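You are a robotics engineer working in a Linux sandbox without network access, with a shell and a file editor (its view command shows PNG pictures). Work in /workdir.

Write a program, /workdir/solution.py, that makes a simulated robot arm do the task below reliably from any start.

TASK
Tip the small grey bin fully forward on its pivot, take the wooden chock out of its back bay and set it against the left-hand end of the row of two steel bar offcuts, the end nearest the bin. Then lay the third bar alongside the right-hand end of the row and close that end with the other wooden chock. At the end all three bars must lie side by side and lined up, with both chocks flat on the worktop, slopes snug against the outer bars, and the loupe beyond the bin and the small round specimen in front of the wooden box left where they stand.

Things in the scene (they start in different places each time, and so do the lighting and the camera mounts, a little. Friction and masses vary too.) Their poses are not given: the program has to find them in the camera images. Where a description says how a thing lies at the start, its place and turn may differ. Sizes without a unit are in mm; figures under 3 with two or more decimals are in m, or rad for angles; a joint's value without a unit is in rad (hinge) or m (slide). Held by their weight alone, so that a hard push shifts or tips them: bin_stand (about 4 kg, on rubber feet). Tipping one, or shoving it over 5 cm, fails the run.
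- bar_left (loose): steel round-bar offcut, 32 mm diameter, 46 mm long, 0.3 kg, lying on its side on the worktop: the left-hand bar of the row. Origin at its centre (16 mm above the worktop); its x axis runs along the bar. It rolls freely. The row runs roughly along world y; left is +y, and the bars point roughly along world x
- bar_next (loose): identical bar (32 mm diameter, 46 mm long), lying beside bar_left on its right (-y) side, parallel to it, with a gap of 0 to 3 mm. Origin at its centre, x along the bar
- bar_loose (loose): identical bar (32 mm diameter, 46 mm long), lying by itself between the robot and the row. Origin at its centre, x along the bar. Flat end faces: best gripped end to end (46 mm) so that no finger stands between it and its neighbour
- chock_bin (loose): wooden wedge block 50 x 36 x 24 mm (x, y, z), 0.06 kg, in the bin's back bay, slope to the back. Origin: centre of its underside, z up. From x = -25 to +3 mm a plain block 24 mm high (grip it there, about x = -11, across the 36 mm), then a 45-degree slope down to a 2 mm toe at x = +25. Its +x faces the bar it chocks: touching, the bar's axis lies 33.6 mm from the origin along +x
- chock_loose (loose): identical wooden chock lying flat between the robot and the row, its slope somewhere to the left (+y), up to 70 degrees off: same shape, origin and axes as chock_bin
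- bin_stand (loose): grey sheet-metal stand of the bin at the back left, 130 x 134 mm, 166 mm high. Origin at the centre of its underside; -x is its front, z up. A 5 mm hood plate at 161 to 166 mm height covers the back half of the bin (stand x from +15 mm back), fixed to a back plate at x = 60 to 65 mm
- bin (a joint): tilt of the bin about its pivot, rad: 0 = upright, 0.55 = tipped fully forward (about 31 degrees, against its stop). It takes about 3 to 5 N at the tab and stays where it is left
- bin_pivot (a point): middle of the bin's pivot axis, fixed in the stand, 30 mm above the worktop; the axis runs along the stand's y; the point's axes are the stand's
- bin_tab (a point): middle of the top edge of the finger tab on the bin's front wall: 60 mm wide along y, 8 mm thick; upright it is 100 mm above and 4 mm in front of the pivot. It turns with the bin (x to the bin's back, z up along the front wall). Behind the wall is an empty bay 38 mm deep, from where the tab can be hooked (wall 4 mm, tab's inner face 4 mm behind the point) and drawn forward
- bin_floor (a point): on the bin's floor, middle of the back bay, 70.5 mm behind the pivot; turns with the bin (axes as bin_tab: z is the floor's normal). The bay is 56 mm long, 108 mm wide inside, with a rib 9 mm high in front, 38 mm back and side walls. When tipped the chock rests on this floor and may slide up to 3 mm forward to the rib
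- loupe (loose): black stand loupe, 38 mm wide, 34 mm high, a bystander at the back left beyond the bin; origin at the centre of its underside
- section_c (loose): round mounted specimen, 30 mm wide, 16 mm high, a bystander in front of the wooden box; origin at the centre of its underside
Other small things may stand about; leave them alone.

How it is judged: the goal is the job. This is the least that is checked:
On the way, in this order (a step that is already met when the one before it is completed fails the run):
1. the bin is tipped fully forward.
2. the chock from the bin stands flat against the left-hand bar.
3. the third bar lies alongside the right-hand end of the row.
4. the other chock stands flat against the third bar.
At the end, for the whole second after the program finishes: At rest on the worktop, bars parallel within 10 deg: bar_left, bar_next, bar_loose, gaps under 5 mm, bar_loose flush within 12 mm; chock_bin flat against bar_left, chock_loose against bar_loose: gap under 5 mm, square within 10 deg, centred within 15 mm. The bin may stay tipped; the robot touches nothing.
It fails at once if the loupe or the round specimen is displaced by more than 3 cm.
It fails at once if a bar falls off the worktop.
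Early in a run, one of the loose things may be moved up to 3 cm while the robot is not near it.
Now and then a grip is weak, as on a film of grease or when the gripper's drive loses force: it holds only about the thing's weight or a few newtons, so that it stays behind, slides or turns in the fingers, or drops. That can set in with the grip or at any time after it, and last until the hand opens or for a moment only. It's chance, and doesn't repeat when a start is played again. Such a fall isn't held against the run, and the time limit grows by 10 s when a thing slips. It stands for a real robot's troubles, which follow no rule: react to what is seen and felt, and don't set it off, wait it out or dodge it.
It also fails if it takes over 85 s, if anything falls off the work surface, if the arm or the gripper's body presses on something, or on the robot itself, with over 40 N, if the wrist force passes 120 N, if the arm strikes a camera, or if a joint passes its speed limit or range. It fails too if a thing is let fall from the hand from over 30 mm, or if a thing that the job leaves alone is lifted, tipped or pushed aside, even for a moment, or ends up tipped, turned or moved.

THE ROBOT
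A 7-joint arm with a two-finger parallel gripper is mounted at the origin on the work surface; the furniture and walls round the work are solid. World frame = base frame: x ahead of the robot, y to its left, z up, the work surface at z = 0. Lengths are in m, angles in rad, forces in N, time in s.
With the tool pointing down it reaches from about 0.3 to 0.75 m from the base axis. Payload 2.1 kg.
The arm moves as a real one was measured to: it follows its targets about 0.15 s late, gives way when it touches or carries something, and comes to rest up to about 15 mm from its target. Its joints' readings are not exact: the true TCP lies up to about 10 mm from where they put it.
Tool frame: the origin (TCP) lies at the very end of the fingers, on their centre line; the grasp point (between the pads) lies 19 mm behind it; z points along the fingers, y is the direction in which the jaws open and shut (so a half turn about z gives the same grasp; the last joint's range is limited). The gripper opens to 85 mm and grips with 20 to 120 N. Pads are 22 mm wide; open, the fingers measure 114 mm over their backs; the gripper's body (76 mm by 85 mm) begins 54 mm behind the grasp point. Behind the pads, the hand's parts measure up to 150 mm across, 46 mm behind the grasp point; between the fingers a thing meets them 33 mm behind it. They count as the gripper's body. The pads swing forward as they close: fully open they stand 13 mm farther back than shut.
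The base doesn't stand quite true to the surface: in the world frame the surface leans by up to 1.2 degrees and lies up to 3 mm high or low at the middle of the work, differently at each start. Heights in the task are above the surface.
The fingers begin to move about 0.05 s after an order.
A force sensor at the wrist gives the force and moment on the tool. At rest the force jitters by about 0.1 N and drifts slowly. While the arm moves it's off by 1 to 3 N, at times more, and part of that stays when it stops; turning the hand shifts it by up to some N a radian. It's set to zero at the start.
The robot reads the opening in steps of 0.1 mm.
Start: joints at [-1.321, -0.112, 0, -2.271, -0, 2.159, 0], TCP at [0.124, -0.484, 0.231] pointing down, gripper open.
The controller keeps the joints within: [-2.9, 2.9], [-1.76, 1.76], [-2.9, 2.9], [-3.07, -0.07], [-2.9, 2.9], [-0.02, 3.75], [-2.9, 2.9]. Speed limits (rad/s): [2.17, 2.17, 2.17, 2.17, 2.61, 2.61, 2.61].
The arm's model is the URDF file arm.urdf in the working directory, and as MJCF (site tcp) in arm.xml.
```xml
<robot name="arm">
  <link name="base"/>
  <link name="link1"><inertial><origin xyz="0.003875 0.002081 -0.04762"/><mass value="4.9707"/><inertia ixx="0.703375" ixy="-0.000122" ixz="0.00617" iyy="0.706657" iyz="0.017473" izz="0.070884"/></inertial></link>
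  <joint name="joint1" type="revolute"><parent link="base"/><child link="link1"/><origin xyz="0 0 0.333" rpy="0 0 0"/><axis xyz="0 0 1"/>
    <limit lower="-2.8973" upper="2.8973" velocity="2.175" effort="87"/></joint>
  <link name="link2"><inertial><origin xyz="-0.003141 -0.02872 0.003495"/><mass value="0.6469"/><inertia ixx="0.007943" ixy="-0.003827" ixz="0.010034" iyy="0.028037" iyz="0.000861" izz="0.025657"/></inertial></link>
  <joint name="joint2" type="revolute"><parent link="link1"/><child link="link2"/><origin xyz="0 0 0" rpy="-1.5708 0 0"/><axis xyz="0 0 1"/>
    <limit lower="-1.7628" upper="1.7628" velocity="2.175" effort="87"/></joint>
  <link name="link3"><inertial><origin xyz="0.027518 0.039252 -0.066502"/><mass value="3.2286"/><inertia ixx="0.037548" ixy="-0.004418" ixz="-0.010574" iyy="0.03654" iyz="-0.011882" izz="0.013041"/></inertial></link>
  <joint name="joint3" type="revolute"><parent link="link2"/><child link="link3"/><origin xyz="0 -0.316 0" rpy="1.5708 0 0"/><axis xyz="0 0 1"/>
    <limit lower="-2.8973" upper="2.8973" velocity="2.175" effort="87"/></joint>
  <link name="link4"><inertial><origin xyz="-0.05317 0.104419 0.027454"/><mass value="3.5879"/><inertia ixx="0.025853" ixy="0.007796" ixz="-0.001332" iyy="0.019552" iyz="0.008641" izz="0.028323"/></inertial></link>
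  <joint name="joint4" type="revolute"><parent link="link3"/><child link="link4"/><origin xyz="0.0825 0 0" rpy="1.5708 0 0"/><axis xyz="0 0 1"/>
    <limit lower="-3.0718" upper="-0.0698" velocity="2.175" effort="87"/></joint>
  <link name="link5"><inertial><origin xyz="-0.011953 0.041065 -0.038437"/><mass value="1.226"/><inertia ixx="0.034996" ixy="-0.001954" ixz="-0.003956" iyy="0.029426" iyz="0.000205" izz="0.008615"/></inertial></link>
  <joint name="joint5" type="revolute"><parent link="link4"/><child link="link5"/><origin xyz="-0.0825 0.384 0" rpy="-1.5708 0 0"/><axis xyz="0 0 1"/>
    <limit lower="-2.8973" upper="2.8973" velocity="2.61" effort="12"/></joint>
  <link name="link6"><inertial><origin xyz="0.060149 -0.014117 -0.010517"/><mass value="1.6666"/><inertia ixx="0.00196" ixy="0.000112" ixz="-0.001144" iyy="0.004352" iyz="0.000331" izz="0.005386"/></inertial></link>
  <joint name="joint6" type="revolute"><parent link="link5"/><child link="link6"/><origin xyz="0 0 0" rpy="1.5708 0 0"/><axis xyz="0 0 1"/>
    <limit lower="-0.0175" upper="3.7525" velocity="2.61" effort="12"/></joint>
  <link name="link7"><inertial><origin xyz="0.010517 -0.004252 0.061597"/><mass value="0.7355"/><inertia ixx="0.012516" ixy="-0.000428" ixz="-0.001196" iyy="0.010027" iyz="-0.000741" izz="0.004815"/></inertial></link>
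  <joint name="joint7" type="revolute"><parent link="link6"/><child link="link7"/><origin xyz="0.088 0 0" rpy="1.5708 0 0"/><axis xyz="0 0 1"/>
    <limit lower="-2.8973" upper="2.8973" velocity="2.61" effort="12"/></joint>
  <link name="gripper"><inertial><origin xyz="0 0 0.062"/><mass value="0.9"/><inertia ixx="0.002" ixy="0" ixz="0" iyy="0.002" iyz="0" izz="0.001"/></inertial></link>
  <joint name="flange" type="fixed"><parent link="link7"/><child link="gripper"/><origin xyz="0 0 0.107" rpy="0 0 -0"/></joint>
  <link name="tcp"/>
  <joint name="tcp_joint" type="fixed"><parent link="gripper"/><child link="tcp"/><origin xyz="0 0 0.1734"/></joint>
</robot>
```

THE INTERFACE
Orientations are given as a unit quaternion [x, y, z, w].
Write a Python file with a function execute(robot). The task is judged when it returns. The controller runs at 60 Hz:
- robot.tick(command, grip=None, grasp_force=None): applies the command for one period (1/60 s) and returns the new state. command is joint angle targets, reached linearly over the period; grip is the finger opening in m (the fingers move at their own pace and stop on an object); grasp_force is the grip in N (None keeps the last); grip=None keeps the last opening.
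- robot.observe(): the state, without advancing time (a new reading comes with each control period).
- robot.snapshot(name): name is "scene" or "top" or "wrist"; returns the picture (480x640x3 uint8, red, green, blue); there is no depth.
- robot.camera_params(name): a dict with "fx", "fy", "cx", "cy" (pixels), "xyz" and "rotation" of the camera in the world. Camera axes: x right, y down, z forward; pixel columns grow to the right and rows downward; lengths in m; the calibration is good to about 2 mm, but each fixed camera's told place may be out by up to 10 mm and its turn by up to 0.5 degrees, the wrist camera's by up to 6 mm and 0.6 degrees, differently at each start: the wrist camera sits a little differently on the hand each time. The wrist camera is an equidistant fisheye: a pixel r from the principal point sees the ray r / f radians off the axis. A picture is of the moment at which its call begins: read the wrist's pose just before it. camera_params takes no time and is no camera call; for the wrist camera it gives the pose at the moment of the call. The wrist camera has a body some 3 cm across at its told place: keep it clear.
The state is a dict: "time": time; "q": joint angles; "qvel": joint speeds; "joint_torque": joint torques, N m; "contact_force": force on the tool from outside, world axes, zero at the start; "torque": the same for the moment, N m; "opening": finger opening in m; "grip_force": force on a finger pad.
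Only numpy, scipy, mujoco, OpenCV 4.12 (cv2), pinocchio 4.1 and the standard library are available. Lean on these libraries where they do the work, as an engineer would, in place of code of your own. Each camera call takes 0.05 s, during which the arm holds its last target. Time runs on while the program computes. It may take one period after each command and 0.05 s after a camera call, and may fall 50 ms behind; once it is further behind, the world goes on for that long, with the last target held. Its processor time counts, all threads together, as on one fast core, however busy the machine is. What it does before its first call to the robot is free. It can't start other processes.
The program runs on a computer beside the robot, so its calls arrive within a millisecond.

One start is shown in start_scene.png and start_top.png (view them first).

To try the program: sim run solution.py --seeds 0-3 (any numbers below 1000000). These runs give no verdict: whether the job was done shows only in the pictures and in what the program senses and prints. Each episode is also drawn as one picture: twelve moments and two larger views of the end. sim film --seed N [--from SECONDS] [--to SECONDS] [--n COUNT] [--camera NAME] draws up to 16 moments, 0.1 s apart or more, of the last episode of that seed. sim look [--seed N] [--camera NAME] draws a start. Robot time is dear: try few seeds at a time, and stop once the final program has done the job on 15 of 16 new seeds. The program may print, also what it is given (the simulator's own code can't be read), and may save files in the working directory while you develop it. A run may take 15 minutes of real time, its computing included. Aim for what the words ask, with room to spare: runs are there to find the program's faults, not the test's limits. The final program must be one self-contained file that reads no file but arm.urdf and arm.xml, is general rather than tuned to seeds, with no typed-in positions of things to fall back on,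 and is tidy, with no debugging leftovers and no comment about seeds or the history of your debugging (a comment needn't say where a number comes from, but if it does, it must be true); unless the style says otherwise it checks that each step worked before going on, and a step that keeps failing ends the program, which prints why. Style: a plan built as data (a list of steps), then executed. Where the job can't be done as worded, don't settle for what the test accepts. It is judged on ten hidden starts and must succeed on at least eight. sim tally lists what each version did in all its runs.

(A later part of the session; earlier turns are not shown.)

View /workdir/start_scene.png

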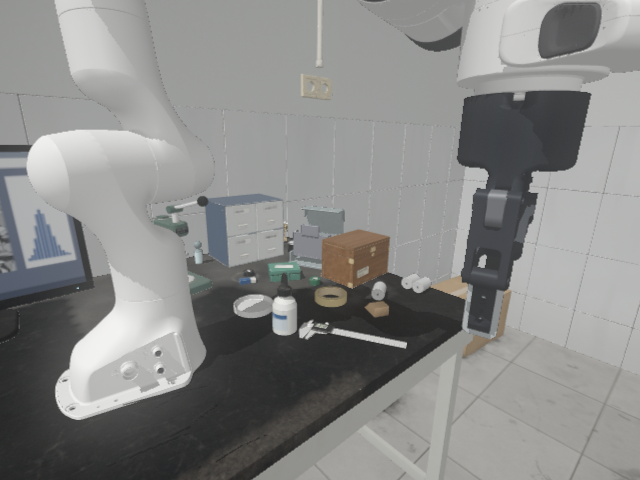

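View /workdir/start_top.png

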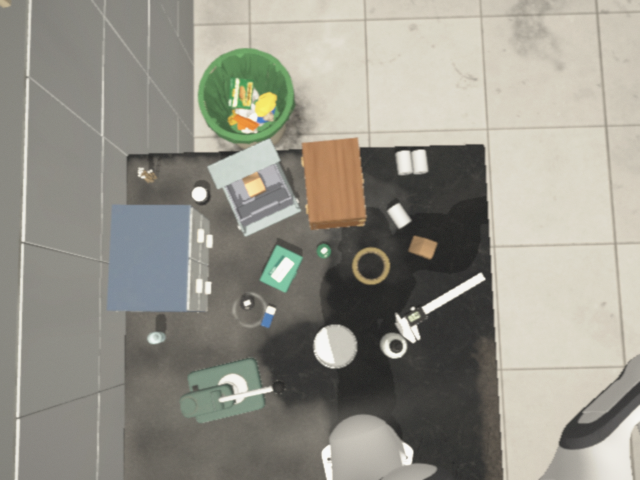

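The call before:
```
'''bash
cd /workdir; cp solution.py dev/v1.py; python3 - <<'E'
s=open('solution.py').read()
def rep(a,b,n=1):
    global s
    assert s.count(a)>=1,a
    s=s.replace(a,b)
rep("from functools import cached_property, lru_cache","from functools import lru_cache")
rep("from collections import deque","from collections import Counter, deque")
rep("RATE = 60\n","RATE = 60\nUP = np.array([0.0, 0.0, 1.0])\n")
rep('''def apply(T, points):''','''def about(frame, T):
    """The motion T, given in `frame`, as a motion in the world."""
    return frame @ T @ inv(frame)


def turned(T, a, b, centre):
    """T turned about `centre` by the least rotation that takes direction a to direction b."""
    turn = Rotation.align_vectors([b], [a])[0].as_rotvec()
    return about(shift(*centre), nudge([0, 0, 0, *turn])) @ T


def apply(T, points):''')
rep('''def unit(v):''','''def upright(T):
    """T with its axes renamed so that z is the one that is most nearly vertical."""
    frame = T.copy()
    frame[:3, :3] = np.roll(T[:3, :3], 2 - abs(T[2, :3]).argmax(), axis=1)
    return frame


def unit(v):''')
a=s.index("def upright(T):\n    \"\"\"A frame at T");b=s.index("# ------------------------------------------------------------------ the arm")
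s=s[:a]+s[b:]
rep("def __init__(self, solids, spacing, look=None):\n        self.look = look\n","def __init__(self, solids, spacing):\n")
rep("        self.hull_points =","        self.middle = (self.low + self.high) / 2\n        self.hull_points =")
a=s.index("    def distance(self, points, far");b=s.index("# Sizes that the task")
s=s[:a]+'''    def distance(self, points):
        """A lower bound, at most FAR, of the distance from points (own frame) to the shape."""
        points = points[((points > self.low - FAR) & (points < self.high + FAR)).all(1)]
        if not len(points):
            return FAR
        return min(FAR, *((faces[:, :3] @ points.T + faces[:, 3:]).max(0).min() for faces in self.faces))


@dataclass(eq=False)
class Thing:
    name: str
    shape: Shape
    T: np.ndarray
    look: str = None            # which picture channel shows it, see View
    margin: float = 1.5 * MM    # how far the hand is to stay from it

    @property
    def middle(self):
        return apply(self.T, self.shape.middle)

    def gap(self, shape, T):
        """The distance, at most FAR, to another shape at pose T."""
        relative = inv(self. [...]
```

View /workdir/dev/a.png

```text
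0 D 170 heel -14 shift -15 [(0, 0), (0, 0), (0, 0)] 1.17 0.09
1 D 67 heel 87 shift 30 [(6, 0), (0, 0), (0, 0)] 0.96 0.10
2 D 138 heel 12 shift 0 [(0, 0), (0, 0), (0, 0)] 1.20 0.05
3 D 137 heel 13 shift 0 [(0, 0), (0, 0), (0, 0)] 1.23 0.06
4 D 163 heel -7 shift 0 [(0, 0), (0, 0), (0, 0)] 1.58 0.06
5 D 100 heel 51 shift 0 [(6, 0), (0, 0), (0, 0)] 1.23 0.05
6 D 102 heel 51 shift 0 [(0, 0), (0, 0), (0, 0)] 0.97 0.06
7 D 63 heel 87 shift 35 [(6, 0), (0, 0), (0, 0)] 0.87 0.11
8 D 120 heel 28 shift 0 [(0, 0), (0, 0), (0, 0)] 1.21 0.06
9 D 148 heel 4 shift 0 [(0, 0), (10, 0), (0, 0)] 1.06 0.05
10 D 102 heel 45 shift 0 [(6, 0), (0, 0), (-27, 0)] 1.14 0.05
11 D 113 heel 45 shift 0 [(0, 0), (0, 0), (0, 0)] 1.43 0.05
12 D 73 heel 77 shift 25 [(10, 0), (0, 0), (-6, 0)] 0.98 0.09
13 D 73 heel 86 shift 25 [(6, 0), (0, 0), (0, 0)] 0.88 0.09
14 D 91 heel 63 shift 0 [(10, 0), (0, 0), (0, 0)] 1.19 0.05
15 D 158 heel -0 shift 0 [(0, 0), (0, 0), (-6, 0)] 1.13 0.05
16 D 75 heel 78 shift 25 [(6, 0), (0, 0), (0, 0)] 1.24 0.09
17 D 108 heel 50 shift 0 [(0, 0), (0, 0), (0, 0)] 0.92 0.06
18 D 64 heel 82 shift 30 [(6, 0), (0, 0), (0, 0)] 1.32 0.10
19 D 143 heel 8 shift 0 [(0, 0), (0, 0), (0, 0)] 1.17 0.06
20 D 132 heel 19 shift 0 [(0, 0), (0, 0), (0, 0)] 1.13 0.06
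21 D 85 heel 63 shift 10 [(6, 0), (0, 0), (0, 0)] 1.20 0.06
22 D 88 heel 59 shift 10 [(6, 0), (0, 0), (0, 0)] 1.61 0.06
23 D 68 heel 79 shift 30 [(6, 0), (0, 0), (0, 0)] 1.10 0.09
24 D 59 heel 93 shift 35 [(6, 0), (0, 0), (0, 0)] 1.15 0.11
25 D 148 heel -4 shift 0 [None, None, (0, 0)] 1.01 0.05
26 D 92 heel 54 shift 0 [(10, 0), (0, 0), (6, 0)] 1.15 0.06
27 D 95 heel 50 shift 0 [(6, 0), (0, 0), (0, 0)] 1.24 0.05
28 D 73 heel 78 shift 20 [(6, 0), (0, 0), (0, 0)] 1.26 0.08
29 D 88 heel 62 shift 10 [(6, 0), (6, 0), (0, 0)] 1.26 0.06
30 D 137 heel 12 shift 0 [(0, 0), (0, 0), (0, 0)] 1.27 0.06
31 D 134 heel 12 shift 0 [(0, 0), (0, 0), (0, 0)] 1.32 0.06
32 D 48 heel 100 shift 50 [(6, 0), (0, 0), (0, 0)] 1.08 0.14
33 D 96 heel 56 shift 0 [(6, 0), (0, 0), (0, 0)] 1.34 0.05
34 D 122 heel 31 shift 0 [(0, 0), (0, 0), (0, 0)] 1.00 0.05
35 D 88 heel 61 shift 0 [(10, 0), (0, 0), (0, 0)] 1.13 0.06
36 D 83 heel 69 shift 15 [(6, 0), (0, 0), (0, 0)] 1.17 0.07
37 D 65 heel 83 shift 30 [(6, 0), (0, 0), (0, 0)] 1.03 0.10
38 D 169 heel -10 shift -15 [(0, 0), (0, 0), (0, 0)] 1.24 0.05
39 D 53 heel 101 shift 45 [(6, 0), None, (-34, 12)] 1.25 0.14
40 D 151 heel 6 shift 0 [(6, 0), (0, 0), (0, 0)] 1.41 0.05
41 D 112 heel 40 shift 0 [(0, 0), (0, 0), (0, 0)] 1.21 0.05
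42 D 60 heel 90 shift 35 [(6, 0), (0, 0), (0, 0)] 1.16 0.11
43 D 123 heel 26 shift 0 [(0, 0), (0, 0), (-35, 0)] 1.15 0.06
44 D 68 heel 55 shift 25 [(6, 0), (0, 0), (0, 0)] 1.08 0.09
45 D 41 heel 106 shift 50 [(6, 0), (0, 0), (0, 0)] 1.29 0.15
46 D 147 heel 8 shift 0 [(0, 0), (0, 0), (0, 0)] 1.20 0.05
47 D 70 heel 89 shift 25 [(10, 0), (0, 0), (0, 0)] 1.06 0.09
```

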